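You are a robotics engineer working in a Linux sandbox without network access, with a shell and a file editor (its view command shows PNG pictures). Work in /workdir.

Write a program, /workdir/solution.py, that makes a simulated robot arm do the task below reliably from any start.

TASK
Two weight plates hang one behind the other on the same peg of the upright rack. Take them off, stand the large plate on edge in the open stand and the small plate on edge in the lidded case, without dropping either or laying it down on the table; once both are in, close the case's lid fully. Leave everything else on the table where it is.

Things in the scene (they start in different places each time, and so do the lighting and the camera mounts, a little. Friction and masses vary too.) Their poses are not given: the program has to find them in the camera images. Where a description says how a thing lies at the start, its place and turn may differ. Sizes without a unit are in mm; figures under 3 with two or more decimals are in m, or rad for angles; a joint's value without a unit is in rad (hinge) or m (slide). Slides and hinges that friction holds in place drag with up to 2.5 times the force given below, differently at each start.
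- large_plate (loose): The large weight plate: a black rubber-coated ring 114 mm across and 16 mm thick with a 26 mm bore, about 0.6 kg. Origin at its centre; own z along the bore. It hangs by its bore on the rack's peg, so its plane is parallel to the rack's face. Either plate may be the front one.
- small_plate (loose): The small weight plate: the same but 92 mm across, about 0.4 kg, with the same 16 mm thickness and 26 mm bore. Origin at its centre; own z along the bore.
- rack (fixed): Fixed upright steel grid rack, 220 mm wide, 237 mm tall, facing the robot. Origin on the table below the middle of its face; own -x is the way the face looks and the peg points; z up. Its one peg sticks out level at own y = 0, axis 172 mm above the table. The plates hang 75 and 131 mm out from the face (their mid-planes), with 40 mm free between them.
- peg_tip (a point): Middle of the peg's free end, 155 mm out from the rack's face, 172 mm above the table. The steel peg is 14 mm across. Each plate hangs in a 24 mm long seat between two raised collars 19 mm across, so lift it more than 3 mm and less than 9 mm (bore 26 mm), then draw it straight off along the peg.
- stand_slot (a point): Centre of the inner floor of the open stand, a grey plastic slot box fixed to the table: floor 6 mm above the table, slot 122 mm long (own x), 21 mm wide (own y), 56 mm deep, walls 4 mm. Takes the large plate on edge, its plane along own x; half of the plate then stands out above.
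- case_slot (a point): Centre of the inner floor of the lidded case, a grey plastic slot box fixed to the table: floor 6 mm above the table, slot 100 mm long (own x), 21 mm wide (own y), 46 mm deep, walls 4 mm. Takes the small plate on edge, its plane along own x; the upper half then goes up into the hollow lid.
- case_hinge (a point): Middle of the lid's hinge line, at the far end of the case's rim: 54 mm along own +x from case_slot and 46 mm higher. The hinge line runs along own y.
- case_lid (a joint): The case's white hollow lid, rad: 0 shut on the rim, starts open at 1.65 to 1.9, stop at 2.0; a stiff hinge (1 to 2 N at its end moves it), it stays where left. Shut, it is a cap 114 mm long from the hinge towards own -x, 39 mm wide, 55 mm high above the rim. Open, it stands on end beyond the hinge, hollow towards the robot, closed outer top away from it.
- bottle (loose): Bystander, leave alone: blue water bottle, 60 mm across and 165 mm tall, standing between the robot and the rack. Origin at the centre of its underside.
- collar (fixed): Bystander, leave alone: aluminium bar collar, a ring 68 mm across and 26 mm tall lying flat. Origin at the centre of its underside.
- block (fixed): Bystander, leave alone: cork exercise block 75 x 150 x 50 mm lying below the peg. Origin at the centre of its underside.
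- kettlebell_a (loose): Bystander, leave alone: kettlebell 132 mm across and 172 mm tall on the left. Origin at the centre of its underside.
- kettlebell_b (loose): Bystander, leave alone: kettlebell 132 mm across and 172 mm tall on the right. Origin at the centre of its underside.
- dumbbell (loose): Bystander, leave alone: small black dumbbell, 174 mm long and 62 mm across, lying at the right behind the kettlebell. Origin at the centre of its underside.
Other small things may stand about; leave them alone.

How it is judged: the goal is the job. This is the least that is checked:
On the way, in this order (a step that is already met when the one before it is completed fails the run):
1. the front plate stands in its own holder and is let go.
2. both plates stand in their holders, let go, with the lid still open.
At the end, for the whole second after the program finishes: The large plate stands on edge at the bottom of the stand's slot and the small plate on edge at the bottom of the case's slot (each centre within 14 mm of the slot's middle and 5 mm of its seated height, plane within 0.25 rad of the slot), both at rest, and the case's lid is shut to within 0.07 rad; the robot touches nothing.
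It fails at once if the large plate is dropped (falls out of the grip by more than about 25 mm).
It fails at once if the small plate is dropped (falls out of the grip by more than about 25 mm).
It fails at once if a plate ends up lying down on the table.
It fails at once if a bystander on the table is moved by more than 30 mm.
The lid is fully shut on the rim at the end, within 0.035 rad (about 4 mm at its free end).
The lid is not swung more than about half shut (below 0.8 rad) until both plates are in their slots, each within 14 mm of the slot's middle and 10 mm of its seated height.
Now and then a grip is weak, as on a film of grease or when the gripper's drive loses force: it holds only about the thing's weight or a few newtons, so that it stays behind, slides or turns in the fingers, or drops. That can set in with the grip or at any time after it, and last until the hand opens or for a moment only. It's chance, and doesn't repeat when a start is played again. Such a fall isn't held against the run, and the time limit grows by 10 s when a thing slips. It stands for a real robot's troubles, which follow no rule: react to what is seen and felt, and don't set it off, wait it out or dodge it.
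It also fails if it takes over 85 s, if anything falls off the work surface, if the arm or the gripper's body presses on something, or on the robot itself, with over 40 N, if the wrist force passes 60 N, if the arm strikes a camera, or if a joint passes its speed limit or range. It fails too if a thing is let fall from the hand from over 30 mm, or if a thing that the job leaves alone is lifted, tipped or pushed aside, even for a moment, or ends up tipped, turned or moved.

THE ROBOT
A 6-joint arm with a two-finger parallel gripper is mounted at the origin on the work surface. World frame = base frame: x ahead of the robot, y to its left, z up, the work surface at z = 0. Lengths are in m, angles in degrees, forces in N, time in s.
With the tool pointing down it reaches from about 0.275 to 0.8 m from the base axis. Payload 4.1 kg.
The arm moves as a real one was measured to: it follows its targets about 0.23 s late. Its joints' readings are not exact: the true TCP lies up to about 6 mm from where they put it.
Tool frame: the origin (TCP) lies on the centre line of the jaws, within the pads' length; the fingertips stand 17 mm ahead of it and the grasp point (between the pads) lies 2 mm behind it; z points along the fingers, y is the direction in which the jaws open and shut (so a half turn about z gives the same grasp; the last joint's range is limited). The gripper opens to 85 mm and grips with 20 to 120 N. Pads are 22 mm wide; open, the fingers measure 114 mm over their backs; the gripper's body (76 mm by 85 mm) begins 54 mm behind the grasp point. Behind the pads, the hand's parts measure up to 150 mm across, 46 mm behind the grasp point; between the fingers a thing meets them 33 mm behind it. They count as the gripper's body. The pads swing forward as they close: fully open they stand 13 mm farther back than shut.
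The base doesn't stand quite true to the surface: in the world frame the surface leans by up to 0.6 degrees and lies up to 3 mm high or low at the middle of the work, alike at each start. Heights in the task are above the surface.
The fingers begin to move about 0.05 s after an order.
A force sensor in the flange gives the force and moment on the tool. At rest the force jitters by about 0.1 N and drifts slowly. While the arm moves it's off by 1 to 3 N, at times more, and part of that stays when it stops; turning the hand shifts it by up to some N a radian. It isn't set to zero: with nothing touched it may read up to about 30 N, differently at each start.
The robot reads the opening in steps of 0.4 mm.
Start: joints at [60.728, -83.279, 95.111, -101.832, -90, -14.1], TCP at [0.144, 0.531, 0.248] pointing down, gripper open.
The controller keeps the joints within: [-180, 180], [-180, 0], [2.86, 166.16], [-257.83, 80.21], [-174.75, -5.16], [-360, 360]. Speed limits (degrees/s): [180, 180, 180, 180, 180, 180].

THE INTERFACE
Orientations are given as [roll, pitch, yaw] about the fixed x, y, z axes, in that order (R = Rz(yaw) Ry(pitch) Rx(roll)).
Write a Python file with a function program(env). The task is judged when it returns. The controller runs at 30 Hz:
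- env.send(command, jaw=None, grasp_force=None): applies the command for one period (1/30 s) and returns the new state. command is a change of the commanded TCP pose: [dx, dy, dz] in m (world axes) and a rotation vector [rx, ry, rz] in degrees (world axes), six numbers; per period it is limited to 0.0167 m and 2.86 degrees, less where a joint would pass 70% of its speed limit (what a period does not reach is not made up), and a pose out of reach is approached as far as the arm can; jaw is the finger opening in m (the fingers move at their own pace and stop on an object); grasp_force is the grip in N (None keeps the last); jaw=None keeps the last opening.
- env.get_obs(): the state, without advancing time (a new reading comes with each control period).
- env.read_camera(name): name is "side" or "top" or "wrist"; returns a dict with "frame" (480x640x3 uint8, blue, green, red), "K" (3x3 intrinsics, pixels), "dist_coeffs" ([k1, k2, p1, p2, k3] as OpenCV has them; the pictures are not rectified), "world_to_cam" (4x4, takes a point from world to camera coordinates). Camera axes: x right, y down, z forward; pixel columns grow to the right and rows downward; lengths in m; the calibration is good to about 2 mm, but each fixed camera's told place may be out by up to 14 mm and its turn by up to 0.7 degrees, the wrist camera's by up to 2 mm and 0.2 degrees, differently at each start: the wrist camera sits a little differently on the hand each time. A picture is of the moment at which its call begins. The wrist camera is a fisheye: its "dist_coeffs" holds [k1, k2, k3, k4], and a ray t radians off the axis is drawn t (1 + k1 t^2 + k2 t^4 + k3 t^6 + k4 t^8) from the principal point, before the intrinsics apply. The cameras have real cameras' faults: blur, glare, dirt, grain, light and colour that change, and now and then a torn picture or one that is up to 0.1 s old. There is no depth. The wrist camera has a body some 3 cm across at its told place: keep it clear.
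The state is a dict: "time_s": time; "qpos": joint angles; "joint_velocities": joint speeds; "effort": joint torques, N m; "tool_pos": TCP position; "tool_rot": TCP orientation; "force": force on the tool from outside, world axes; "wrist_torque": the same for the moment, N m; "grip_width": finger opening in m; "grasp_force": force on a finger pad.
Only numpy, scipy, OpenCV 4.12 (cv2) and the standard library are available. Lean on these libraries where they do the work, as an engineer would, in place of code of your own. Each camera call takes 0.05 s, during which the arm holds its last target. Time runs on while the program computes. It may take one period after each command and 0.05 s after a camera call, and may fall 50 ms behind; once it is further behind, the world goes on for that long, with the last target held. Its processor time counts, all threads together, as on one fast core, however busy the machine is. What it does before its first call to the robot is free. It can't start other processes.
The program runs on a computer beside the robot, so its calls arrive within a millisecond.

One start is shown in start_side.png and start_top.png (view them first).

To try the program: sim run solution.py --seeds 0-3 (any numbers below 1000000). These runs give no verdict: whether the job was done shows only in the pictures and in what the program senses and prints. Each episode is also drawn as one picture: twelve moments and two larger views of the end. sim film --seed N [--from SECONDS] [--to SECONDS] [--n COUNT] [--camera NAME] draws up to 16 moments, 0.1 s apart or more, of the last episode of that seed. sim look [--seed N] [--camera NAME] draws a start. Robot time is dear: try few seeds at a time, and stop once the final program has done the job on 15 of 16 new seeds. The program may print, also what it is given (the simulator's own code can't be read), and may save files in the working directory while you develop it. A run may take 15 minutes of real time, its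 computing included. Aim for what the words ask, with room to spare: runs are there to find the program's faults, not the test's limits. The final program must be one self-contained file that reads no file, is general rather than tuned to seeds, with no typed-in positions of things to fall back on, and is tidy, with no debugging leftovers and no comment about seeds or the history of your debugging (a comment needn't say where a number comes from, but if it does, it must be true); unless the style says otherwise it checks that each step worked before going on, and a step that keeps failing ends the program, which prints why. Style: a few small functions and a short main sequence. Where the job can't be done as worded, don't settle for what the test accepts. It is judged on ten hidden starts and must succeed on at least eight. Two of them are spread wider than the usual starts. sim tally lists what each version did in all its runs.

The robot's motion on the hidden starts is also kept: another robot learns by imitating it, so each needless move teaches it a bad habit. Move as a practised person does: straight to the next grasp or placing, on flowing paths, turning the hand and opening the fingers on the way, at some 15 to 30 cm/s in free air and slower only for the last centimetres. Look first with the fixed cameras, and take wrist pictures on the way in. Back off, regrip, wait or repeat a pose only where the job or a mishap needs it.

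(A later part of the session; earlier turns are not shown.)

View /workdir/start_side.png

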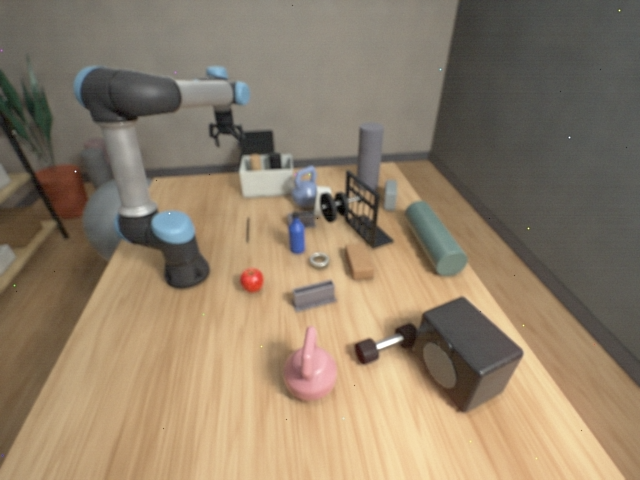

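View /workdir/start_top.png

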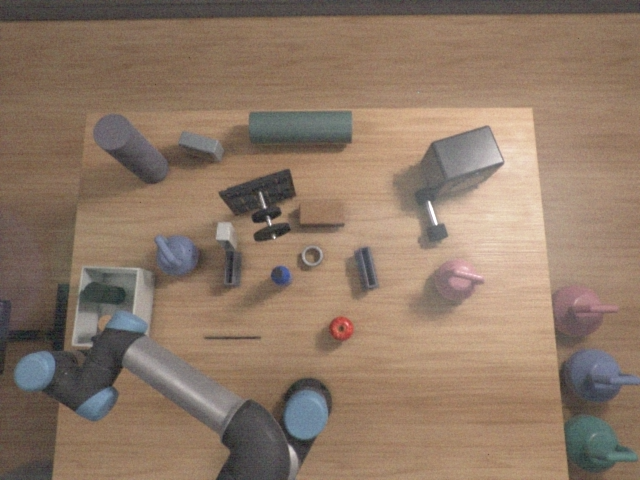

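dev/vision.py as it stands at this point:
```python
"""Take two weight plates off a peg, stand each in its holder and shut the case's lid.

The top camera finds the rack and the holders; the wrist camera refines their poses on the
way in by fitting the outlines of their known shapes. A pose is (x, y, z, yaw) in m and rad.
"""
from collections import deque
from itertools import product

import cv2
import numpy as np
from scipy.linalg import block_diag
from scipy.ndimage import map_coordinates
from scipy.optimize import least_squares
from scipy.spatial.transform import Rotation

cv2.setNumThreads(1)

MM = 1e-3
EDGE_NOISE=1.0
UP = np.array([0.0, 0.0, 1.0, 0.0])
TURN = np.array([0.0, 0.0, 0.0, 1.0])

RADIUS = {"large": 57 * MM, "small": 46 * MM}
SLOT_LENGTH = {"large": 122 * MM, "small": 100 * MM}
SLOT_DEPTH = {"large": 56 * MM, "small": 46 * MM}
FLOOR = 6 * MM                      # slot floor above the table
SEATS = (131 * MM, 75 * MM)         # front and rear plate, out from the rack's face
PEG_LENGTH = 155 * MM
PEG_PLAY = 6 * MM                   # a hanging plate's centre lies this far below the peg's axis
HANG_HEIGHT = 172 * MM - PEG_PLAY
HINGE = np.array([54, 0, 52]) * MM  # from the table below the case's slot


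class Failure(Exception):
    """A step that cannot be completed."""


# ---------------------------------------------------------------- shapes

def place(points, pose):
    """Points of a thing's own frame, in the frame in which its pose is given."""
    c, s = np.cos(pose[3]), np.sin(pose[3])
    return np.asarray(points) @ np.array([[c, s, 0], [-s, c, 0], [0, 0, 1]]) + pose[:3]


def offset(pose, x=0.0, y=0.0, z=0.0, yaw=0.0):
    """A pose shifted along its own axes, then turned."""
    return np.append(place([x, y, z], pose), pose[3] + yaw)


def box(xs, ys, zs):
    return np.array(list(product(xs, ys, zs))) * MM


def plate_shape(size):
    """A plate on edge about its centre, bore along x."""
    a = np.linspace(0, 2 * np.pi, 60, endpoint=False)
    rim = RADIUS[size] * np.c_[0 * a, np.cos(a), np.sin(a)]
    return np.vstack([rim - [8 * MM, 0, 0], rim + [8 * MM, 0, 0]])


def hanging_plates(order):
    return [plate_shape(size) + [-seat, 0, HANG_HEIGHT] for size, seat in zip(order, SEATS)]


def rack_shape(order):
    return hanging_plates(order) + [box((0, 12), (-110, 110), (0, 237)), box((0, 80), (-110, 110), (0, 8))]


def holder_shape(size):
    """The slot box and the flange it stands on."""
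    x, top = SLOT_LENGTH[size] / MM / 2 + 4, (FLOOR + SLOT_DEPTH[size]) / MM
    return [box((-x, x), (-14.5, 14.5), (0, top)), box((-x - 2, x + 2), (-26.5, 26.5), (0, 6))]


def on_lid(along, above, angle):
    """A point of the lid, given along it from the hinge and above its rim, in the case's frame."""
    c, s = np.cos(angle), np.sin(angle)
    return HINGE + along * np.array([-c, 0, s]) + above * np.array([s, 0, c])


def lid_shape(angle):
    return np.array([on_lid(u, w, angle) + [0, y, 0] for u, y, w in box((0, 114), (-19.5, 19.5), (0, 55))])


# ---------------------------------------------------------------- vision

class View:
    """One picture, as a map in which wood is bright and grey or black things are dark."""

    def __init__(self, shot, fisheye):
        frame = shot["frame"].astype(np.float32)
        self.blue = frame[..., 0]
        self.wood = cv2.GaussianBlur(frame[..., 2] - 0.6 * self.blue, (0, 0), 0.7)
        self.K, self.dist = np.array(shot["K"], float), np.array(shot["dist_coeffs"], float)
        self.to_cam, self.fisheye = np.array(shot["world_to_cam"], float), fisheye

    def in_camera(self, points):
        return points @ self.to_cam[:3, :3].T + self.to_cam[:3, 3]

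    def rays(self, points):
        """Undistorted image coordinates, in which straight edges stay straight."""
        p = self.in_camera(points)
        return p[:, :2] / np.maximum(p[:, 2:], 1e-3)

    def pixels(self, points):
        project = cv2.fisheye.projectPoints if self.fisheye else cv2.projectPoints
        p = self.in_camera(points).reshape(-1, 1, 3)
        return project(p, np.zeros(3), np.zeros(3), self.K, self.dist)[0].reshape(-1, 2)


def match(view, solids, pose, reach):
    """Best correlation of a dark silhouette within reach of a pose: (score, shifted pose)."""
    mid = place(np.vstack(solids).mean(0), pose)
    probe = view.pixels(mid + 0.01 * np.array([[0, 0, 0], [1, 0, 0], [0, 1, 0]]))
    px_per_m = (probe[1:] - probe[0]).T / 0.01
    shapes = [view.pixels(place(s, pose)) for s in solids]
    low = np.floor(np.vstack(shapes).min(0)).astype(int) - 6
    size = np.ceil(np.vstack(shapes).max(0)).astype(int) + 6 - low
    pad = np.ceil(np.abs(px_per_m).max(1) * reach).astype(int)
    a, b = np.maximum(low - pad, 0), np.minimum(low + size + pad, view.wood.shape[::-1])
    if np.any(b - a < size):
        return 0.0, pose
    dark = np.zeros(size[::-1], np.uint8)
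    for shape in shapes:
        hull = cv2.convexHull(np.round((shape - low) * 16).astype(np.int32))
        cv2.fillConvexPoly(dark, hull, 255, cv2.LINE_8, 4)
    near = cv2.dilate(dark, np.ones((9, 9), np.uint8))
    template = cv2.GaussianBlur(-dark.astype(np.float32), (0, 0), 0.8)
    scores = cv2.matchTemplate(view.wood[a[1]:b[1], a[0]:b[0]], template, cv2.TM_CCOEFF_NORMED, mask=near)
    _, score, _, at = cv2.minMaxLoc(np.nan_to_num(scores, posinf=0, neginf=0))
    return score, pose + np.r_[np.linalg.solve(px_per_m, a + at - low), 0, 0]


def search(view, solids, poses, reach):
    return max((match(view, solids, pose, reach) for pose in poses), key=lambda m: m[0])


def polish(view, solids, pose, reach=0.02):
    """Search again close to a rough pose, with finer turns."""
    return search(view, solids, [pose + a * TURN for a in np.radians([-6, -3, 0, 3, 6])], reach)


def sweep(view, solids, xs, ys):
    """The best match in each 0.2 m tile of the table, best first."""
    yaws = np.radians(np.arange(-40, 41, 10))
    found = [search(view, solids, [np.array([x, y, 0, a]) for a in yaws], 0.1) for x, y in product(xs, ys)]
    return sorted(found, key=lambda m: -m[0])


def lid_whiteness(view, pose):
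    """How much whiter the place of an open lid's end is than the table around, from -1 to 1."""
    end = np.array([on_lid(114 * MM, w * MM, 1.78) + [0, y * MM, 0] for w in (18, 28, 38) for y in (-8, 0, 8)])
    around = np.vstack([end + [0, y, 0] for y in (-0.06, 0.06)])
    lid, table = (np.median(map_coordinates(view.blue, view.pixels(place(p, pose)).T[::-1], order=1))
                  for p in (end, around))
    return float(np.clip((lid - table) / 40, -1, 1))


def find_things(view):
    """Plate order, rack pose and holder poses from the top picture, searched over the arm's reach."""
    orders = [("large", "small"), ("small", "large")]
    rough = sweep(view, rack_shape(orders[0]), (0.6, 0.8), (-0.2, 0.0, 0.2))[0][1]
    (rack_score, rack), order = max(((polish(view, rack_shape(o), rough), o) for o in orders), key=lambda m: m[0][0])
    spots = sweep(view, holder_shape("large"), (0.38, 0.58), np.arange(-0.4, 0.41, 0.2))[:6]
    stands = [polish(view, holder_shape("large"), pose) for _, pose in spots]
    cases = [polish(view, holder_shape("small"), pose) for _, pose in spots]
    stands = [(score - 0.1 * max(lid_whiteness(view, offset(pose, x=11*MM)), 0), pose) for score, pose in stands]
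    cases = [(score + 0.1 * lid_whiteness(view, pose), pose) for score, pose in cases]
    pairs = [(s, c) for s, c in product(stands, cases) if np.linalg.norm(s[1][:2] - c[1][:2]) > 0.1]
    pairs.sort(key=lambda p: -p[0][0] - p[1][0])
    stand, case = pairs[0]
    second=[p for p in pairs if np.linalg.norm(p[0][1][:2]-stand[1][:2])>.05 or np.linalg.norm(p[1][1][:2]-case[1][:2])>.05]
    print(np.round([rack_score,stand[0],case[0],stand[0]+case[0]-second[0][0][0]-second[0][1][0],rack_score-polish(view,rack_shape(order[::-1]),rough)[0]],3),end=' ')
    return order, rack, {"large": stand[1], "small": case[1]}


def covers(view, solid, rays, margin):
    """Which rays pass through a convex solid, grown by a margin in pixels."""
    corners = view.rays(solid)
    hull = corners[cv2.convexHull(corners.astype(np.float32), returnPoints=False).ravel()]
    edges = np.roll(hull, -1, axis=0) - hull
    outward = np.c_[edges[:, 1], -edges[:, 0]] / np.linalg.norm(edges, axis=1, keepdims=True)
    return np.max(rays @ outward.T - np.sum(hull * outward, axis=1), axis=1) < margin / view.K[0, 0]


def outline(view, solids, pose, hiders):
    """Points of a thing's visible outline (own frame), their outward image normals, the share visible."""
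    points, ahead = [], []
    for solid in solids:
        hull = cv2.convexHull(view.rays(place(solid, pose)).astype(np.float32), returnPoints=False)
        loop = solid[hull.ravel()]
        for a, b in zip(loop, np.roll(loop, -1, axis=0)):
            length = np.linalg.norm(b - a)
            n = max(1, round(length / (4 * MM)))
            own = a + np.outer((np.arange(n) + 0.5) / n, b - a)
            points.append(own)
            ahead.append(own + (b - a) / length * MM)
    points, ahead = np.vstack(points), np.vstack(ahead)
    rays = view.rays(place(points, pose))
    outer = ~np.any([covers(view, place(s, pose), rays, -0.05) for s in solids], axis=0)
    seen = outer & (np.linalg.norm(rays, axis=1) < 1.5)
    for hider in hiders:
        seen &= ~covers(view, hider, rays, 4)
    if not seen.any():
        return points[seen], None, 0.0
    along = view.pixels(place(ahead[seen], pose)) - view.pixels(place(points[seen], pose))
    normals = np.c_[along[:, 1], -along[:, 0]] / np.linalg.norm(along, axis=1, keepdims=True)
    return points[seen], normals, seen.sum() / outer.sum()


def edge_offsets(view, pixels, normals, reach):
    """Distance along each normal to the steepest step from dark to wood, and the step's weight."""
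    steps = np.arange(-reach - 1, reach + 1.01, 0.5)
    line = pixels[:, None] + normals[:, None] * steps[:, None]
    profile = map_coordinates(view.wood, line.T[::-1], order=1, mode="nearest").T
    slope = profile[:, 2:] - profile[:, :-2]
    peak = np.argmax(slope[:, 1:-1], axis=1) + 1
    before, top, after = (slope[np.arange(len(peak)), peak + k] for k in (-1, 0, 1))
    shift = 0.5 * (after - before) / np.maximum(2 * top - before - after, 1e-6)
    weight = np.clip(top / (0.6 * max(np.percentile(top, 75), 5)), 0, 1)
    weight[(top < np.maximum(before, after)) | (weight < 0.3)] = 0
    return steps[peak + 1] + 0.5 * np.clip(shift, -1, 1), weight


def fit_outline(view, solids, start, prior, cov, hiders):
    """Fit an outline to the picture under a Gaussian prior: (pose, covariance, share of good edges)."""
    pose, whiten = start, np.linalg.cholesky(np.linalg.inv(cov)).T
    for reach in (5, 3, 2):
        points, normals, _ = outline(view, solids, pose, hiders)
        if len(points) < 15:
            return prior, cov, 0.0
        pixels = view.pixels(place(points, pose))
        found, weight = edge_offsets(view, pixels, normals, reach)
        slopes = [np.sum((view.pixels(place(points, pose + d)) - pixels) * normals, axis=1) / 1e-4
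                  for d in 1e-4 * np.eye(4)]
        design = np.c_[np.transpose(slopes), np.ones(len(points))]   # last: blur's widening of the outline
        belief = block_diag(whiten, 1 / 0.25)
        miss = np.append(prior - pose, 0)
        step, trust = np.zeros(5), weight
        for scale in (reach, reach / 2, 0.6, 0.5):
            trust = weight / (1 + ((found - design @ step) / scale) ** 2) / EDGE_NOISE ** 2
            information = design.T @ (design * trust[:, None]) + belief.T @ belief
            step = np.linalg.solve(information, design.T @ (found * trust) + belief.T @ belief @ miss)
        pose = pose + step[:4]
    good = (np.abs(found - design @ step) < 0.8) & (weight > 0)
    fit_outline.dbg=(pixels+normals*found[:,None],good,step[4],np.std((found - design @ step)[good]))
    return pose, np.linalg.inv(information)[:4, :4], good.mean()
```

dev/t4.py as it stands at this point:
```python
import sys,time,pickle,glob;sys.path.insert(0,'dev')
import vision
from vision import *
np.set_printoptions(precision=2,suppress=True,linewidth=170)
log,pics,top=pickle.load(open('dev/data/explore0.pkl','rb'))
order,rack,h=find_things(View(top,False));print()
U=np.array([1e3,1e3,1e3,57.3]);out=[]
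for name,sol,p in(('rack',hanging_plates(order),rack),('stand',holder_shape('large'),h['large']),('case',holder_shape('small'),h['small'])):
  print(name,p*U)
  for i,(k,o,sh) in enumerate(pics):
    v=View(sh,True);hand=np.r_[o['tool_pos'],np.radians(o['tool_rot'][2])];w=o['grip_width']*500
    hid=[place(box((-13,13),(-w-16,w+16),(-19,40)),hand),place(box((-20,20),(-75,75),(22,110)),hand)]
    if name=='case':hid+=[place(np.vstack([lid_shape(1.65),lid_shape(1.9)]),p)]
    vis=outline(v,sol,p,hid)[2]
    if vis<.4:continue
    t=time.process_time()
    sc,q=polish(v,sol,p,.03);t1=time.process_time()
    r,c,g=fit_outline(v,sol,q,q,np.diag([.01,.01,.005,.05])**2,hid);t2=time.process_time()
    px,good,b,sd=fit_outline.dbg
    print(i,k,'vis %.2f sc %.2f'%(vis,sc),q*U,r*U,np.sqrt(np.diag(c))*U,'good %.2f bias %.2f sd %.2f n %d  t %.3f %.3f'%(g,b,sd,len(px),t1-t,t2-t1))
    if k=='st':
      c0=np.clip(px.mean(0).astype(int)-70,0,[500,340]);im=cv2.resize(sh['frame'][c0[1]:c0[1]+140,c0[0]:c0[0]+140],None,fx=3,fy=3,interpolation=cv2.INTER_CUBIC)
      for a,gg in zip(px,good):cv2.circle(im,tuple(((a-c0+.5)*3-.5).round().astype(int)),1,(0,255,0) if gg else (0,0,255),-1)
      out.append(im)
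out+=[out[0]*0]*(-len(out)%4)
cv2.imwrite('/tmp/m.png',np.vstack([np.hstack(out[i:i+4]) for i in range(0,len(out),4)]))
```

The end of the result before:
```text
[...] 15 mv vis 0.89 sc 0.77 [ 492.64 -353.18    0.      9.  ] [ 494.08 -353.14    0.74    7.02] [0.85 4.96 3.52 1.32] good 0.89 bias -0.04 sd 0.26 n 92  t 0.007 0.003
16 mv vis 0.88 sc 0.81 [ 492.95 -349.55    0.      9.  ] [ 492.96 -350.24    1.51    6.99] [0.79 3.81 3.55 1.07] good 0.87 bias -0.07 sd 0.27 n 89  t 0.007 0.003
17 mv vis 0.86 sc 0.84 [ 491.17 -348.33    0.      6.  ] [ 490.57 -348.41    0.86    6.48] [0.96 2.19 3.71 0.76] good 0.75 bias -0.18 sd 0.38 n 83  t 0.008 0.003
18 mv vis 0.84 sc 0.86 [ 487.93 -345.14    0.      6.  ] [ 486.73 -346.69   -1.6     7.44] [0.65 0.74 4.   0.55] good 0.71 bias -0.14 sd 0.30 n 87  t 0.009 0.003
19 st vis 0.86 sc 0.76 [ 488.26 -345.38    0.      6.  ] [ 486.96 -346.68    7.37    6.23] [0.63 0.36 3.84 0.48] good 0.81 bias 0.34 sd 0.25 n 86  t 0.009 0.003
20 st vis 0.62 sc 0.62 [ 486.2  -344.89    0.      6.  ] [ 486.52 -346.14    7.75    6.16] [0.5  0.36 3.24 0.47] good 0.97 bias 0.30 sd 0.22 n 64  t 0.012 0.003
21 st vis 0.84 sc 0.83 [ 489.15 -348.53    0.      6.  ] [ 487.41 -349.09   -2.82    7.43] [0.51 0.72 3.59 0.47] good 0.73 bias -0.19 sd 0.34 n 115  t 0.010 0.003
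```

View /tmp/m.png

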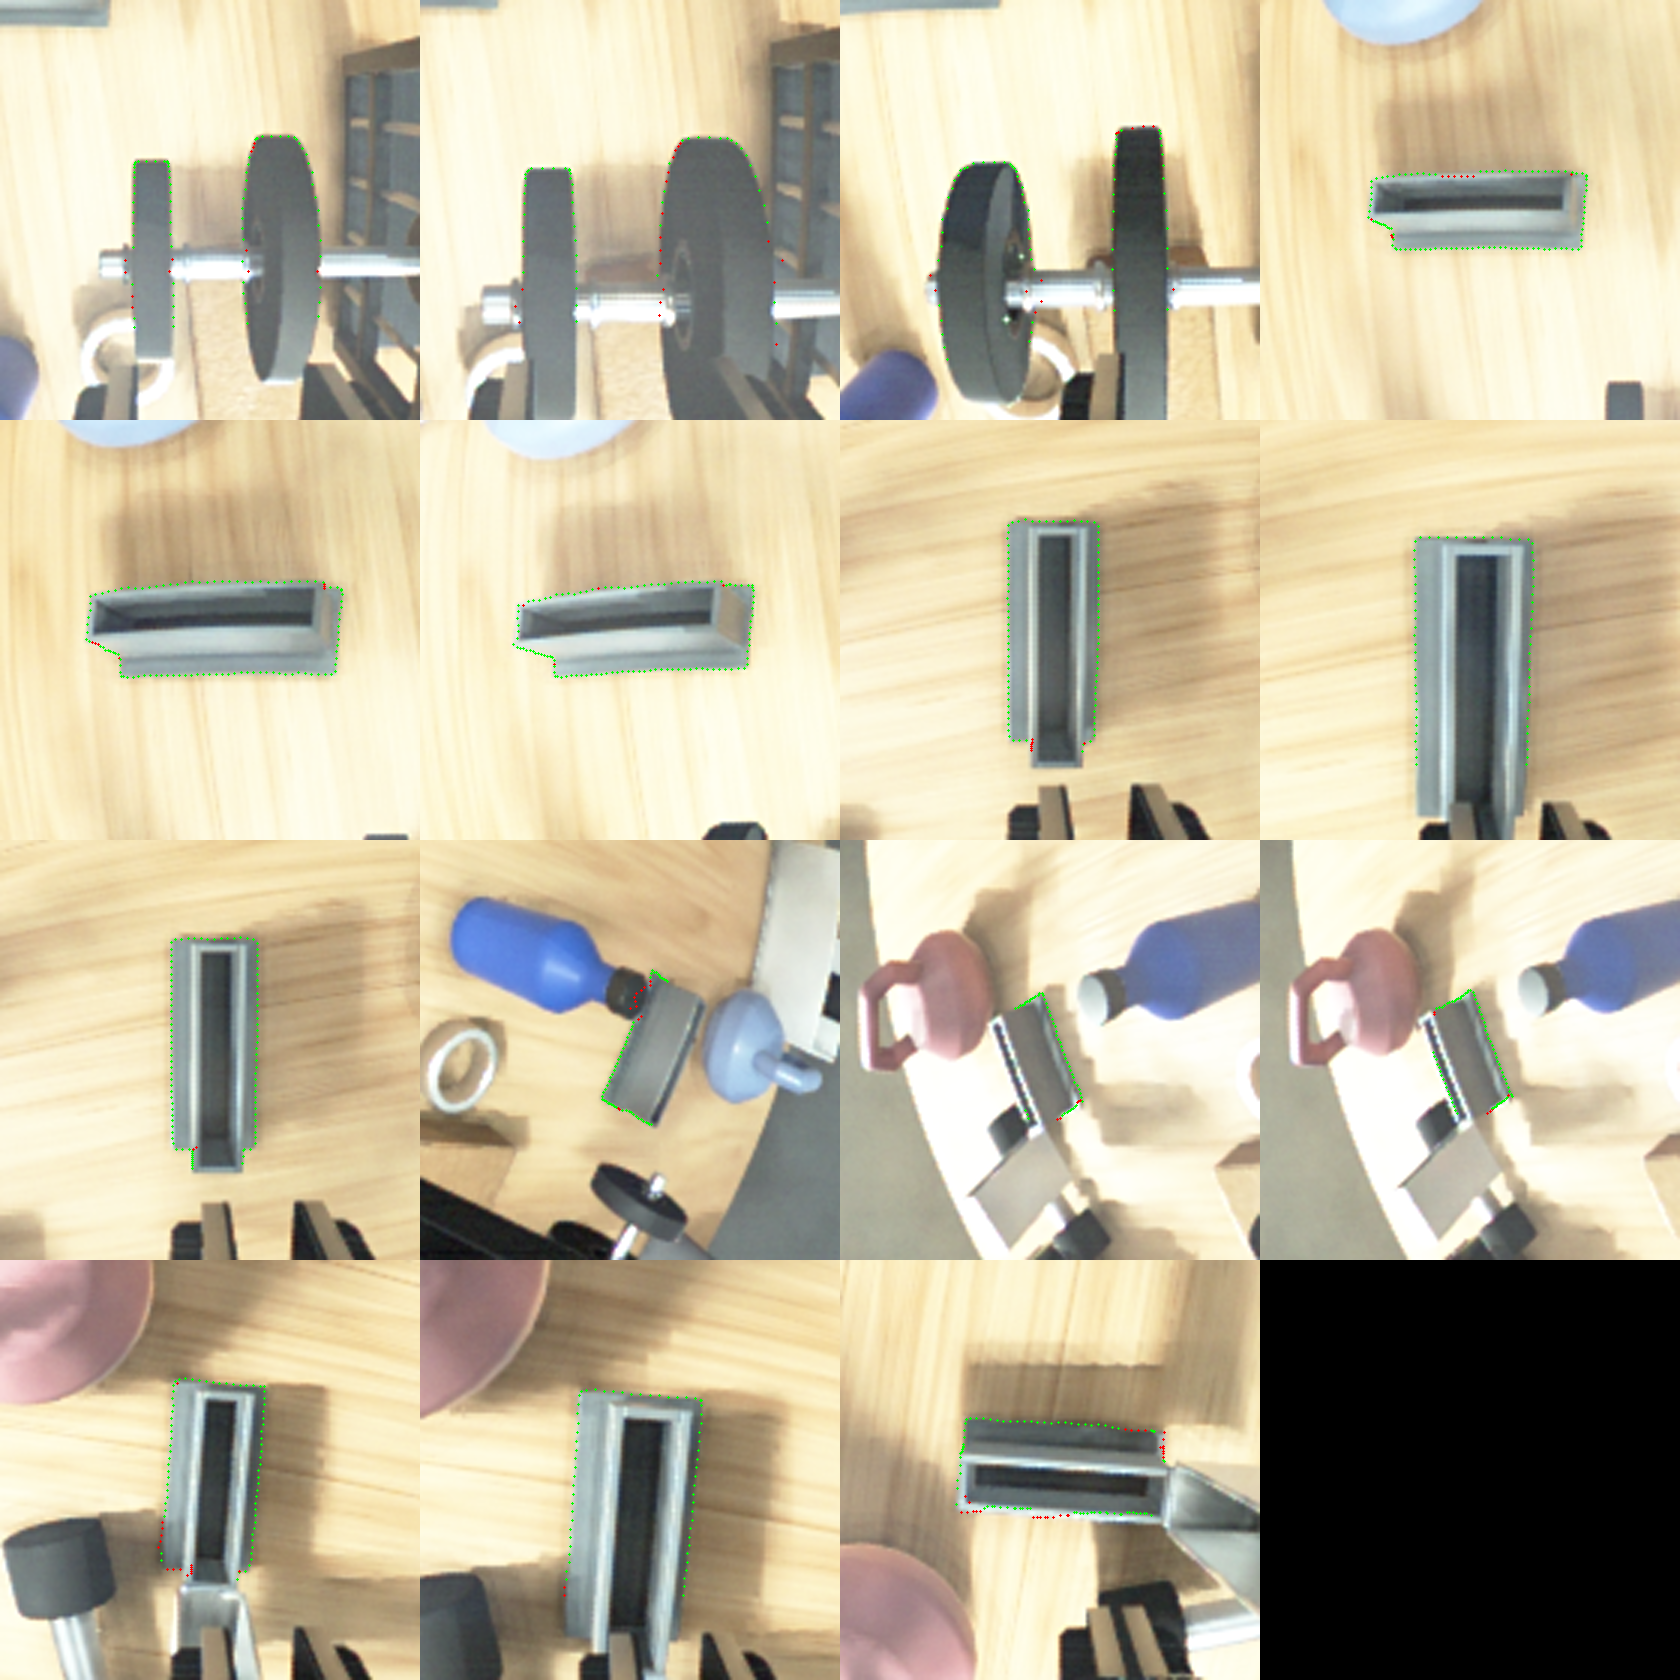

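```bash
cd /workdir; cat > solution.py <<'E'
"""Take two weight plates off a peg, stand each in its holder and shut the case's lid.

The top camera finds the rack and the holders. The wrist camera refines their poses on the way
in, and that of the plate in the hand, by fitting the outlines of their known shapes.
A pose is (x, y, z, yaw) in m and rad. The hand's frame is the tool frame with z pointing up.
"""
import copy
from collections import deque
from itertools import product

import cv2
import numpy as np
from scipy.linalg import block_diag
from scipy.ndimage import map_coordinates
from scipy.spatial.distance import cdist
from scipy.spatial.transform import Rotation

cv2.setNumThreads(1)

MM = 1e-3
UP = np.array([0.0, 0.0, 1.0, 0.0])
TURN = np.array([0.0, 0.0, 0.0, 1.0])

RADIUS = {"large": 57 * MM, "small": 46 * MM}
WEIGHT = {"large": 5.9, "small": 3.9}
SLOT_LENGTH = {"large": 122 * MM, "small": 100 * MM}
SLOT_DEPTH = {"large": 56 * MM, "small": 46 * MM}
FLOOR = 6 * MM                      # a slot's floor above the table
SEATS = (131 * MM, 75 * MM)         # front and rear plate, out from the rack's face
PEG_LENGTH, PEG_HEIGHT = 155 * MM, 172 * MM
PEG_PLAY = 6 * MM                   # a hanging plate's centre lies this far below the peg's axis
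HINGE = np.array([54, 0, 52]) * MM  # from the table below the case's slot
LID_LENGTH, LID_HEIGHT = 114 * MM, 55 * MM
LID_ANGLES = np.linspace(1.6, 1.95, 15)
CLUTTER_TOP = 0.195                 # clears the peg, lid, bottle and kettlebells

FINGERTIP = 17 * MM                 # ahead of the TCP
GRIP_HEIGHT = 38 * MM               # TCP above a plate's centre: the fingertips clear the peg's collars
JAW_OPEN = 36 * MM                  # fits between the two plates
GRIP_FORCE, FIRM_GRIP = 40, 120
FAST, NEAR, SLOW, CREEP = 0.25, 0.07, 0.025, 0.01   # m/s
TURN_RATE = np.radians(65)
TRIES = 4


class Failure(Exception):
    """A step that cannot be completed."""


# ---------------------------------------------------------------- shapes

def place(points, pose):
    """Points of a thing's own frame, in the frame in which its pose is given."""
    c, s = np.cos(pose[3]), np.sin(pose[3])
    return np.asarray(points) @ np.array([[c, s, 0], [-s, c, 0], [0, 0, 1]]) + pose[:3]


def seen_from(pose, point):
    """A point in a thing's own frame."""
    return place(point[:3] - pose[:3], -pose[3] * TURN)


def offset(pose, x=0.0, y=0.0, z=0.0, yaw=0.0):
    """A pose shifted along its own axes, then turned."""
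    return np.append(place([x, y, z], pose), pose[3] + yaw)


def at_height(pose, z):
    return pose + (z - pose[2]) * UP


def box(xs, ys, zs):
    """Corners of a box, or a grid of points, given in mm."""
    return np.array(list(product(xs, ys, zs))) * MM


def plate_shape(size):
    """A plate on edge about its centre, bore along x."""
    a = np.linspace(0, 2 * np.pi, 60, endpoint=False)
    rim = RADIUS[size] * np.c_[0 * a, np.cos(a), np.sin(a)]
    return np.vstack([rim - [8 * MM, 0, 0], rim + [8 * MM, 0, 0]])


def hanging_plates(order):
    return [plate_shape(size) + [-seat, 0, PEG_HEIGHT - PEG_PLAY] for size, seat in zip(order, SEATS)]


def rack_shape(order):
    """The plates, the grid and the foot behind it."""
    return hanging_plates(order) + [box((0, 12), (-110, 110), (0, 237)), box((0, 80), (-110, 110), (0, 8))]


def holder_shape(size):
    """The slot box and the flange it stands on."""
    x, top = SLOT_LENGTH[size] / MM / 2 + 4, (FLOOR + SLOT_DEPTH[size]) / MM
    return [box((-x, x), (-14.5, 14.5), (0, top)), box((-x - 2, x + 2), (-27.5, 27.5), (0, 6))]


def on_lid(along, above, angle):
    """A point of the lid, given along it from the hinge and above its rim, in the case's frame."""
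    c, s = np.cos(angle), np.sin(angle)
    return HINGE + along * np.array([-c, 0, s]) + above * np.array([s, 0, c])


def lid_shape(angle):
    return np.array([on_lid(u, w, angle) + [0, y, 0]
                     for u, y, w in product((0, LID_LENGTH), (-19.5 * MM, 19.5 * MM), (0, LID_HEIGHT))])


def gripper_shape(opening):
    """Fingers and linkage in the hand's frame."""
    y = opening / MM / 2 + 16
    return [box((-13, 13), (-y, y), (-19, 40)), box((-20, 20), (-75, 75), (22, 110))]


# ---------------------------------------------------------------- pictures

class View:
    """One picture, as a map in which wood is bright and grey or black things are dark."""

    def __init__(self, shot, fisheye):
        frame = shot["frame"].astype(np.float32)
        self.blue = frame[..., 0]
        self.wood = cv2.GaussianBlur(frame[..., 2] - 0.6 * self.blue, (0, 0), 0.7)
        self.K, self.dist = np.array(shot["K"], float), np.array(shot["dist_coeffs"], float)
        self.to_cam, self.fisheye = np.array(shot["world_to_cam"], float), fisheye

    def in_camera(self, points):
        return points @ self.to_cam[:3, :3].T + self.to_cam[:3, 3]

    def rays(self, points):
        """Undistorted image coordinates, in which straight edges stay straight."""
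        p = self.in_camera(points)
        return p[:, :2] / np.maximum(p[:, 2:], 1e-3)

    def pixels(self, points):
        project = cv2.fisheye.projectPoints if self.fisheye else cv2.projectPoints
        p = self.in_camera(points).reshape(-1, 1, 3)
        return project(p, np.zeros(3), np.zeros(3), self.K, self.dist)[0].reshape(-1, 2)


def sample(image, pixels):
    return map_coordinates(image, pixels.T[::-1], order=1, mode="nearest").T


def match(view, solids, pose, reach):
    """Best correlation of a dark silhouette within reach of a pose: (score, shifted pose)."""
    mid = place(np.vstack(solids).mean(0), pose)
    probe = view.pixels(mid + 0.01 * np.array([[0, 0, 0], [1, 0, 0], [0, 1, 0]]))
    px_per_m = (probe[1:] - probe[0]).T / 0.01
    shapes = [view.pixels(place(s, pose)) for s in solids]
    low = np.floor(np.vstack(shapes).min(0)).astype(int) - 6
    size = np.ceil(np.vstack(shapes).max(0)).astype(int) + 6 - low
    pad = np.ceil(np.abs(px_per_m).max(1) * reach).astype(int)
    a, b = np.maximum(low - pad, 0), np.minimum(low + size + pad, view.wood.shape[::-1])
    if np.any(b - a < size):
        return 0.0, pose
    dark = np.zeros(size[::-1], np.uint8)
    for shape in shapes:
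        hull = cv2.convexHull(np.round((shape - low) * 16).astype(np.int32))
        cv2.fillConvexPoly(dark, hull, 255, cv2.LINE_8, 4)
    near = cv2.dilate(dark, np.ones((9, 9), np.uint8))
    template = cv2.GaussianBlur(-dark.astype(np.float32), (0, 0), 0.8)
    scores = cv2.matchTemplate(view.wood[a[1]:b[1], a[0]:b[0]], template, cv2.TM_CCOEFF_NORMED, mask=near)
    _, score, _, at = cv2.minMaxLoc(np.nan_to_num(scores, posinf=0, neginf=0))
    return score, pose + np.r_[np.linalg.solve(px_per_m, a + at - low), 0, 0]


def search(view, solids, poses, reach):
    return max((match(view, solids, pose, reach) for pose in poses), key=lambda m: m[0])


def search_near(view, solids, pose, reach=0.02):
    return search(view, solids, [pose + a * TURN for a in np.radians([-6, -3, 0, 3, 6])], reach)


def search_table(view, solids, xs, ys, most_turned):
    """The best pose in each 0.2 m tile of the table, best first."""
    yaws = np.radians(np.arange(-most_turned, most_turned + 1, 10))
    found = [search(view, solids, [np.array([x, y, 0, a]) for a in yaws], 0.1) for x, y in product(xs, ys)]
    return [pose for _, pose in sorted(found, key=lambda m: -m[0])]


def contrast(view, pose, inner, outer):
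    """How much lighter some points of a thing look than others, from -1 to 1."""
    a, b = (np.median(sample(view.blue, view.pixels(place(p, pose)))) for p in (inner, outer))
    return float(np.clip((a - b) / 30, -1, 1))


def rate_holder(view, size, pose):
    """Score a place as a holder: its silhouette, a slot darker than the rim, a white lid or none."""
    score, pose = search_near(view, holder_shape(size), pose)
    xs, top = range(-30, 31, 10), [(FLOOR + SLOT_DEPTH[size]) / MM]
    slot = contrast(view, pose, box(xs, (-13, 13), top), box(xs, (-3, 0, 3), top))
    lid = contrast(view, pose, box((92, 102, 112), (-8, 0, 8), [158]), box((92, 102, 112), (-60, 60), [158]))
    return score + 0.08 * slot + 0.1 * (lid if size == "small" else -max(lid, 0)), pose


def find_things(view):
    """Score, plate order, rack pose and holder poses from the top picture, over the arm's reach."""
    orders = [("large", "small"), ("small", "large")]
    rough = search_table(view, rack_shape(orders[0]), (0.6, 0.8), (-0.2, 0.0, 0.2), 60)[0]
    (score, rack), order = max(((search_near(view, rack_shape(o), rough), o) for o in orders),
                               key=lambda m: m[0][0])
    spots = search_table(view, holder_shape("large"), (0.36, 0.56), np.linspace(-0.4, 0.4, 5), 40)[:7]
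    stands, cases = ([rate_holder(view, size, pose) for pose in spots] for size in ("large", "small"))
    pairs = [(s, c) for s, c in product(stands, cases) if np.linalg.norm(s[1][:2] - c[1][:2]) > 0.08]
    stand, case = max(pairs, key=lambda p: p[0][0] + p[1][0])
    return min(score, stand[0], case[0]), order, rack, {"large": stand[1], "small": case[1]}


def covers(view, solid, rays, margin):
    """Which rays pass through a convex solid, grown by a margin in pixels."""
    corners = view.rays(solid)
    hull = corners[cv2.convexHull(corners.astype(np.float32), returnPoints=False).ravel()]
    edges = np.roll(hull, -1, axis=0) - hull
    outward = np.c_[edges[:, 1], -edges[:, 0]] / np.linalg.norm(edges, axis=1, keepdims=True)
    return np.max(rays @ outward.T - np.sum(hull * outward, axis=1), axis=1) < margin / view.K[0, 0]


def outline(view, solids, pose, hiders):
    """Points on a thing's visible outline (own frame), their outward image normals, the share visible."""
    points, ahead = [], []
    for solid in solids:
        hull = cv2.convexHull(view.rays(place(solid, pose)).astype(np.float32), returnPoints=False)
        loop = solid[hull.ravel()]
        for a, b in zip(loop, np.roll(loop, -1, axis=0)):
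            length = np.linalg.norm(b - a)
            n = max(1, round(length / (4 * MM)))
            points.append(a + np.outer((np.arange(n) + 0.5) / n, b - a))
            ahead.append(points[-1] + (b - a) / length * MM)
    points, ahead = np.vstack(points), np.vstack(ahead)
    rays = view.rays(place(points, pose))
    outer = ~np.any([covers(view, place(s, pose), rays, -0.05) for s in solids], axis=0)
    seen = outer & (np.linalg.norm(rays, axis=1) < 1.5)
    for hider in hiders:
        seen &= ~covers(view, hider, rays, 4)
    if seen.sum() < 15:
        return None, None, 0.0
    along = view.pixels(place(ahead[seen], pose)) - view.pixels(place(points[seen], pose))
    normals = np.c_[along[:, 1], -along[:, 0]] / np.linalg.norm(along, axis=1, keepdims=True)
    return points[seen], normals, seen.sum() / outer.sum()


def edge_offsets(view, pixels, normals, reach):
    """Distance along each normal to the steepest step from dark to wood, and the step's weight."""
    steps = np.arange(-reach - 1, reach + 1.01, 0.5)
    profile = sample(view.wood, pixels[:, None] + normals[:, None] * steps[:, None])
    slope = profile[:, 2:] - profile[:, :-2]
    peak = np.argmax(slope[:, 1:-1], axis=1) + 1
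    before, top, after = (slope[np.arange(len(peak)), peak + k] for k in (-1, 0, 1))
    shift = 0.5 * (after - before) / np.maximum(2 * top - before - after, 1e-6)
    weight = np.clip(top / (0.6 * max(np.percentile(top, 75), 5)), 0, 1)
    weight[(top < np.maximum(before, after)) | (weight < 0.25)] = 0
    return steps[peak + 1] + 0.5 * np.clip(shift, -1, 1), weight


def fit_outline(view, solids, start, prior, cov, hiders):
    """Robust fit of an outline under a Gaussian prior: (pose, covariance, share of edges that agree).

    A fifth unknown takes up the even widening or narrowing of outlines by blur and exposure.
    """
    pose, belief = start, block_diag(np.linalg.inv(cov), 0.2 ** -2)
    for reach in (5, 3, 2):
        points, normals, visible = outline(view, solids, pose, hiders)
        if not visible:
            return prior, cov, 0.0
        pixels = view.pixels(place(points, pose))
        found, weight = edge_offsets(view, pixels, normals, reach)
        slopes = [np.sum((view.pixels(place(points, pose + d)) - pixels) * normals, axis=1) / 1e-4
                  for d in 1e-4 * np.eye(4)]
        design = np.c_[np.transpose(slopes), np.ones(len(points))]
        step = np.zeros(5)
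        for scale in (reach, reach / 2, 0.6, 0.5):
            trust = weight / (1 + ((found - design @ step) / scale) ** 2)
            information = design.T @ (design * trust[:, None]) + belief
            step = np.linalg.solve(information, design.T @ (found * trust) + belief @ np.append(prior - pose, 0))
        pose = pose + step[:4]
    agree = (np.abs(found - design @ step) < 0.8) & (weight > 0)
    return pose, np.linalg.inv(information)[:4, :4], agree.mean()


def spread(x, y, z, yaw):
    """Covariance of a pose from standard deviations in mm and degrees."""
    return np.diag([x * MM, y * MM, z * MM, np.radians(yaw)]) ** 2


class Track:
    """A thing's pose, refined picture by picture."""

    def __init__(self, solids, pose, cov, hits=0):
        self.solids, self.pose, self.cov, self.hits = solids, pose, cov, hits
        self.hand = None    # where the hand was at the last good picture

    def refit(self, view, hiders, drift):
        """Follow the outline from the present estimate; True if the picture agreed."""
        pose, cov, agree = fit_outline(view, self.solids, self.pose, self.pose, self.cov + drift, hiders)
        if agree > 0.6:
            self.pose, self.cov, self.hits = pose, cov, self.hits + 1
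        return agree > 0.6

    def update(self, view, hiders, hand):
        """Refit, or search again if lost. Older pictures count less the more the hand has moved."""
        visible = outline(view, self.solids, self.pose, hiders)[2]
        if visible < 0.3 or np.linalg.norm(view.in_camera(self.pose[:3])) > 0.6:
            return
        moved = np.zeros(4) if self.hand is None else hand - self.hand
        shift = 0.3 + 10 * np.linalg.norm(moved[:3]) + 4 * abs(moved[3])
        if self.hits and self.refit(view, hiders, spread(shift, shift, shift / 2, shift / 8)):
            self.hand = hand
        elif visible > 0.55:
            score, start = search_near(view, self.solids, self.pose, 0.03)
            pose, cov, agree = fit_outline(view, self.solids, start, self.pose, spread(20, 20, 4, 5), hiders)
            if score > 0.5 and agree > 0.7:
                self.pose, self.cov, self.hits, self.hand = pose, cov, 1, hand

    def sure(self, hand):
        """Whether it was seen repeatedly, and last from close to where the hand is now."""
        return self.hits >= 2 and self.hand is not None and np.linalg.norm((hand - self.hand)[:3]) < 0.04


class Scene:
    """What the cameras have told about the rack, the holders, the lid and the plates."""

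    def __init__(self, arm):
        self.arm = arm
        for _ in range(TRIES):
            score, self.order, rack, holders = find_things(View(arm.env.read_camera("top"), fisheye=False))
            if score > 0.65:
                break
        else:
            raise Failure("the top camera does not show the rack and both holders")
        self.rack = Track(hanging_plates(self.order), rack, spread(20, 20, 4, 5))
        self.holders = {size: Track(holder_shape(size), pose, spread(20, 20, 4, 5))
                        for size, pose in holders.items()}
        self.lid_votes = np.zeros(len(LID_ANGLES))
        self.held = None    # track of the plate in the hand, in the hand's frame
        self.mount = np.array(arm.env.read_camera("wrist")["world_to_cam"]) @ arm.hand_to_world()
        self.last_look = -np.inf

    def look(self, *tracks):
        """Take a wrist picture and update the held plate and the given tracks."""
        view = View(self.arm.env.read_camera("wrist"), fisheye=True)
        self.last_look = self.arm.time
        to_world = np.linalg.inv(view.to_cam) @ self.mount
        hand = np.append(to_world[:3, 3], self.arm.pose[3])
        in_hand = gripper_shape(self.arm.opening)
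        if self.held:
            own = copy.copy(view)
            own.to_cam = self.mount
            self.held.refit(own, in_hand, spread(1.5, 0.3, 3, 0.1))
            in_hand.append(place(self.held.solids[0], self.held.pose))
        hiders = [s @ to_world[:3, :3].T + to_world[:3, 3] for s in in_hand]
        case = self.holders["small"]
        lid = place(np.vstack([lid_shape(a) for a in LID_ANGLES[[0, -1]]]), case.pose)
        for track in tracks:
            before, new = track.pose, not track.hits
            track.update(view, hiders + [lid] * (track is case), hand)
            if new and track.hits:
                self.share_correction(track.pose - before)
            if track is case and case.hand is hand:
                self.vote_on_lid(view, hiders)

    def glance(self, *tracks):
        """A watcher for moves, which looks about four times a second."""
        def watch():
            if self.arm.time - self.last_look > 0.24:
                self.look(*tracks)
        return watch

    def share_correction(self, correction):
        """The top camera's error is much the same for all things not yet seen from the wrist."""
        for track in (self.rack, *self.holders.values()):
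            if not track.hits:
                track.pose = track.pose + correction * [1, 1, 0, 0]

    def vote_on_lid(self, view, hiders):
        """Add the edge strength along the lid's outline for each angle it may stand at."""
        pose, votes = self.holders["small"].pose, []
        for angle in LID_ANGLES:
            points, normals, visible = outline(view, [lid_shape(angle)], pose, hiders)
            if visible < 0.7:
                return
            pixels = view.pixels(place(points, pose))
            steps = [np.abs(sample(image, pixels + normals) - sample(image, pixels - normals))
                     for image in (view.wood, view.blue)]
            votes.append(np.minimum(sum(steps), 60).mean())
        self.lid_votes += votes

    def lid_angle(self):
        """The widest opening that the pictures leave likely."""
        return LID_ANGLES[self.lid_votes >= 0.93 * self.lid_votes.max()][-1]


# ---------------------------------------------------------------- motion

def attitude(yaw, lean=0.0, roll=0.0):
    return Rotation.from_euler("xyz", [roll, lean, yaw])


class Arm:
    """Moves the hand after a lead point, averaged over 0.3 s so that successive moves flow together."""
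    TICK = 1 / 60

    def __init__(self, env):
        self.env, self.state = env, env.get_obs()
        self.jaw, self.grip = None, GRIP_FORCE
        self.command = np.r_[self.state["tool_pos"], np.radians(self.state["tool_rot"][2]), 0, 0]
        self.trail = deque([self.command] * 18, maxlen=18)   # pose, lean and roll of the lead point
        self.clock, self.zero = None, np.zeros(3)

    @property
    def time(self):
        return self.state["time_s"]

    @property
    def opening(self):
        return self.state["grip_width"]

    @property
    def pose(self):
        return np.append(self.state["tool_pos"], np.radians(self.state["tool_rot"][2] + 60) % (2 * np.pi) - np.pi / 3)

    @property
    def lead(self):
        return self.trail[-1][:4]

    @property
    def force(self):
        """Force on the tool since the last tare, world axes; the sensor's offset turns with the hand."""
        return self.state["force"] - self.hand_to_world()[:3, :3] @ self.zero

    def tare(self):
        self.zero = self.hand_to_world()[:3, :3].T @ self.state["force"]

    def hand_to_world(self):
        matrix = np.eye(4)
        matrix[:3, :3] = Rotation.from_euler("xyz", self.state["tool_rot"], degrees=True).as_matrix() * [1, -1, -1]
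        matrix[:3, 3] = self.state["tool_pos"]
        return matrix

    def step(self, goal, speed):
        """One control period towards a goal; time spent on pictures is made up. True once the lead is there."""
        now = self.env.get_obs()["time_s"]
        ticks = 2 if self.clock is None else int(np.clip(round((now - self.clock) / self.TICK), 2, 6))
        self.clock = now
        for _ in range(ticks):
            gap = goal - self.trail[-1]
            turning = np.linalg.norm(gap[3:]) / TURN_RATE
            left = max(np.linalg.norm(gap[:3]) / speed, turning, self.TICK)
            shares = np.repeat([self.TICK / left, self.TICK / max(turning, 0.5 * left, self.TICK)], 3)
            self.trail.append(self.trail[-1] + gap * shares)
        change = np.mean(self.trail, axis=0) - self.command
        change /= max(1, np.linalg.norm(change[:3]) / (12 * MM), np.linalg.norm(change[3:]) / np.radians(2.4))
        turn = attitude(*(self.command + change)[3:]) * attitude(*self.command[3:]).inv()
        self.command = self.command + change
        self.state = self.env.send(np.r_[change[:3], turn.as_rotvec(degrees=True)], self.jaw, self.grip)
        return left <= self.TICK

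    def go(self, goal, speed, watch=None, within=None, tilt=(0, 0)):
        """Head for a pose, or a function giving one. False if the watcher called a halt.

        Returns when the lead point is there, or, given `within`, when the hand itself is that close.
        """
        patience = 45
        while True:
            pose = goal() if callable(goal) else goal
            there = self.step(np.r_[pose, tilt], speed)
            if watch and watch():
                self.halt()
                return False
            patience -= there
            if there and (within is None or patience < 0 or np.linalg.norm((self.pose - pose)[:3]) < within):
                return True

    def halt(self):
        """Call the target back to where the hand is."""
        self.trail.extend([np.r_[self.state["tool_pos"], self.command[3:]]] * self.trail.maxlen)
        self.step(self.trail[-1], SLOW)

    def set_jaw(self, opening):
        """Move the fingers, and wait until they are there or have stopped on something."""
        self.jaw, widths = opening, deque(maxlen=5)
        for _ in range(45):
            self.step(self.trail[-1], SLOW)
            widths.append(self.opening)
            if abs(self.opening - opening) < 4 * MM or len(widths) == 5 and np.ptp(widths) < 0.3 * MM:
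                return

    def feels(self, limit):
        """A watcher that halts a move when the force passes a limit."""
        return lambda: np.linalg.norm(self.force) > limit


def either(*watchers):
    return lambda: any(watch() for watch in watchers)


# ---------------------------------------------------------------- the job

def home_in(arm, scene, track, goal, name):
    """Come to a pose beside a thing, its place confirmed by wrist pictures taken on the way."""
    arm.go(goal, 0.15, scene.glance(track), within=15 * MM)
    for _ in range(8):
        if track.sure(arm.pose):
            return
        scene.look(track)
        arm.go(goal, NEAR, within=10 * MM)
    raise Failure(f"the wrist camera cannot make out the {name}")


def grip_plate(arm, scene, size, track, seat):
    """Come down over a hanging plate and close on its top. True if it is between the pads."""
    def grasp(height=0.0):
        return offset(track.pose, -seat, 0, PEG_HEIGHT - PEG_PLAY + GRIP_HEIGHT + height, np.pi / 2)

    clear = RADIUS[size] + FINGERTIP - GRIP_HEIGHT
    home_in(arm, scene, track, lambda: grasp(clear + 10 * MM), f"{size} plate")
    arm.tare()
    if not arm.go(grasp, NEAR, either(arm.feels(10), scene.glance(track)), within=1.5 * MM):
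        return False
    arm.tare()
    arm.grip = GRIP_FORCE
    arm.set_jaw(0.0)
    centre = seen_from(arm.pose, grasp(-GRIP_HEIGHT))
    scene.held = Track([plate_shape(size)], np.array([*centre, np.pi / 2]), spread(1, 3, 1, 0.3))
    scene.look()
    return abs(arm.opening - 16 * MM) < 4 * MM


def draw_off(arm, scene, size, seat):
    """Lift the gripped plate clear of the collars and draw it off the peg. False if it stays behind."""
    gripped = scene.held.pose[2]

    def slipped():
        return scene.held.pose[2] < gripped - 3.5 * MM

    lifted = arm.lead + PEG_PLAY * UP
    if not arm.go(lifted, NEAR, arm.feels(30), within=1 * MM):
        return False
    scene.look()
    print("lift", size, arm.force.round(1), (scene.held.pose * 1e3).round(1), round(gripped * 1e3, 1))
    if slipped() or -arm.force[2] < 0.4 * WEIGHT[size]:
        return False
    arm.tare()
    free = offset(lifted, y=PEG_LENGTH - seat + 22 * MM)
    return arm.go(free, NEAR, either(arm.feels(12), scene.glance(), slipped))


def take_plate(arm, scene, size, seat):
    """Fetch a plate from the peg, taking hold again if it stays behind."""
    track, arm.jaw = scene.rack, JAW_OPEN
    arm.go(lambda: offset(track.pose, -seat, 0, 0.29, np.pi / 2), FAST, scene.glance(track, *scene.holders.values()))
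    for _ in range(TRIES):
        if grip_plate(arm, scene, size, track, seat) and draw_off(arm, scene, size, seat):
            scene.rack.solids = scene.rack.solids[1:]
            return
        raise Failure("todo")
    raise Failure(f"the {size} plate does not come off the peg")


def stand_plate(arm, scene, size):
    """Carry the held plate to its holder, lower it to the slot's floor and let go."""
    track, radius, depth = scene.holders[size], RADIUS[size], SLOT_DEPTH[size]

    def over_floor(height, aside=0.0):
        """Hand pose that puts the plate's lower edge this far above the slot's floor."""
        centre = offset(track.pose, 0, aside, FLOOR + radius + height, np.pi)
        return offset(centre, *-scene.held.pose[:3])

    def lost():
        if arm.opening < 8 * MM:
            raise Failure(f"the {size} plate fell out of the hand")

    watch = either(lost, scene.glance(track))
    high = CLUTTER_TOP + radius - scene.held.pose[2]
    arm.go(offset(at_height(arm.lead, high - 0.02), y=8 * MM), FAST, watch)
    arm.go(offset(at_height(arm.lead, high), yaw=0.08), FAST, watch)
    arm.go(lambda: at_height(over_floor(0), high), FAST, watch)
    arm.go(lambda: over_floor(depth + 0.05), 0.2, watch)
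    home_in(arm, scene, track, lambda: over_floor(depth + 10 * MM), f"{size} plate's holder")
    for aside in (0, 2 * MM, -2 * MM, 4 * MM, -4 * MM):
        arm.go(lambda: over_floor(depth + 7 * MM, aside), NEAR, watch, within=8 * MM)
        arm.tare()
        inside, low = over_floor(depth - 8 * MM, aside), over_floor(6 * MM, aside)
        touch = either(lost, arm.feels(10))
        if arm.go(inside, SLOW, touch) and arm.go(low, NEAR, touch):
            arm.go(low - 14 * MM * UP, CREEP, lambda: arm.force[2] > 5, within=2 * MM)
        gap = arm.pose[2] - over_floor(0)[2]
        print("insert", size, aside, round(gap * 1e3, 1), arm.force.round(1), (scene.held.pose * 1e3).round(1))
        if gap < 8 * MM:
            arm.set_jaw(30 * MM)
            scene.held = None
            return
    raise Failure(f"the {size} plate does not go into its slot")


def lid_push(case, angle, tilt):
    """Hand poses that take the closed fingertips' near edge from behind the open lid to just short of shut."""
    edge = attitude(np.pi, *tilt).apply([11 * MM, 0, -FINGERTIP])
    behind = on_lid(LID_LENGTH, LID_HEIGHT, angle) + [(7 + 16 * np.tan(tilt[0])) * MM, 0, -14 * MM]
    points = [behind] + [on_lid(96 * MM, LID_HEIGHT, a) for a in np.linspace(1.5, 0.08, 10)]
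    return [offset(case, *(point - edge), np.pi) for point in points]


def roomy_tilt(scene, angle):
    """The least tilt (lean, roll) of the hand that keeps it clear of the rack while it pushes the lid."""
    rack = place(np.vstack([box([0], range(-110, 111, 10), range(117, 238, 10)),
                            box(range(-155, 0, 10), [0], [176])]), scene.rack.pose)
    hand = np.vstack([box((-11, 11), (-8, 8), (-17, 0)), box((-13, 13), (-25, 0, 25), (10, 25)),
                      box((-20, 20), range(-65, 66, 26), (45, 60, 75, 90)),
                      box(range(-38, 39, 19), range(-42, 43, 21), (56, 75, 95, 115, 135))])

    def merit(tilt):
        poses = lid_push(scene.holders["small"].pose, angle, tilt)[:10:3]
        swept = np.vstack([attitude(p[3], *tilt).apply(hand) + p[:3] for p in poses])
        return min(cdist(swept, rack).min(), 22 * MM) - 4 * MM * np.linalg.norm(tilt)

    upright = (0.0, 0.0)
    if merit(upright) >= 22 * MM:
        return upright
    return max(product(np.radians([0, 15, 30]), np.radians([-30, -15, 0, 15, 30])), key=merit)


def shut_lid(arm, scene):
    """Push the lid over with the closed fingers and press it onto the rim."""
    case, angle = scene.holders["small"].pose, scene.lid_angle()
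    tilt = roomy_tilt(scene, angle)
    print("lid", angle, tilt, scene.lid_votes.round())
    behind, *arc = lid_push(case, angle, tilt)
    arm.jaw, arm.grip = 0.0, GRIP_FORCE
    arm.go(at_height(behind, CLUTTER_TOP + 0.03), FAST, tilt=tilt)
    arm.go(behind + 30 * MM * UP, 0.15, tilt=tilt)
    arm.tare()
    if not arm.go(behind, 0.12, arm.feels(12), within=12 * MM, tilt=tilt):
        raise Failure("the fingers cannot get behind the lid")
    all(arm.go(pose, 0.13, arm.feels(25), tilt=tilt) for pose in arc)
    arm.go(arc[-1] - 15 * MM * UP, 0.015, lambda: arm.force[2] > 12, within=2 * MM, tilt=tilt)
    gap = arm.pose[2] - (arc[-1][2] - on_lid(96 * MM, LID_HEIGHT, 0.08)[2] + HINGE[2] + LID_HEIGHT)
    print("shut", round(gap * 1e3, 1), arm.force.round(1))
    arm.go(arm.lead + 50 * MM * UP, 0.15, within=5 * MM, tilt=tilt)


def program(env):
    arm = Arm(env)
    try:
        scene = Scene(arm)
        for size, seat in zip(scene.order, SEATS):
            take_plate(arm, scene, size, seat)
            stand_plate(arm, scene, size)
            arm.go(at_height(arm.lead, CLUTTER_TOP + 0.03), FAST)
        shut_lid(arm, scene)
        print("done: both plates stand in their holders and the lid is shut")
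    except Failure as reason:
        print(f"stopped: {reason}")
E
cat > dev/rec.py <<'E'
import pickle,time,traceback,numpy as np
S={'__name__':'sol'};exec(compile(open('/workdir/solution.py').read(),'solution.py','exec'),S)
class Rec:
    def __init__(s,env):s.env=env;s.log=[];s.pics=[];s.marks=[]
    def get_obs(s):return s.env.get_obs()
    def send(s,c,jaw=None,grasp_force=None):
        o=s.env.send(c,jaw,grasp_force);s.log.append((np.array(c),jaw,grasp_force,o));return o
    def read_camera(s,n):
        r=s.env.read_camera(n);s.pics.append([n,len(s.log),r,None]);return r
def program(env):
    r=Rec(env);look=S['Scene'].look;fit=S['fit_outline'];fits=[]
    def f2(view,solids,start,prior,cov,hiders):
        out=fit(view,solids,start,prior,cov,hiders);fits.append((len(r.pics)-1,view.to_cam,solids,start,prior,cov,hiders,out));return out
    S['fit_outline']=f2
    for n in('grip_plate','draw_off','take_plate','stand_plate','shut_lid'):
        def w(*a,_f=S[n],_n=n,**k):
            r.marks.append((_n,len(r.log)));return _f(*a,**k)
        S[n]=w
    try:S['program'](r)
    except Exception:print(traceback.format_exc())
    finally:
        name='dev/data/r_%d.pkl'%(time.time_ns()//10**6%10**9);print(name)
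        pickle.dump((r.log,r.pics,r.marks,fits),open(name,'wb'))
E
sim run dev/rec.py --seeds 0
```

```text
seed 0: ran (6.12 s, 0.72 s of it while the program computed)
  peaks (forces smoothed over 0.04 s; joint_speed as a share of its limit): {'wrist_N': 1.14, 'joint_speed': 0.21}
  printed:
    stopped: the wrist camera cannot make out the small plate
    dev/data/r_224963215.pkl
seed 0 drawn, picture: /workdir/pics/film_4_0.png
1 run
```

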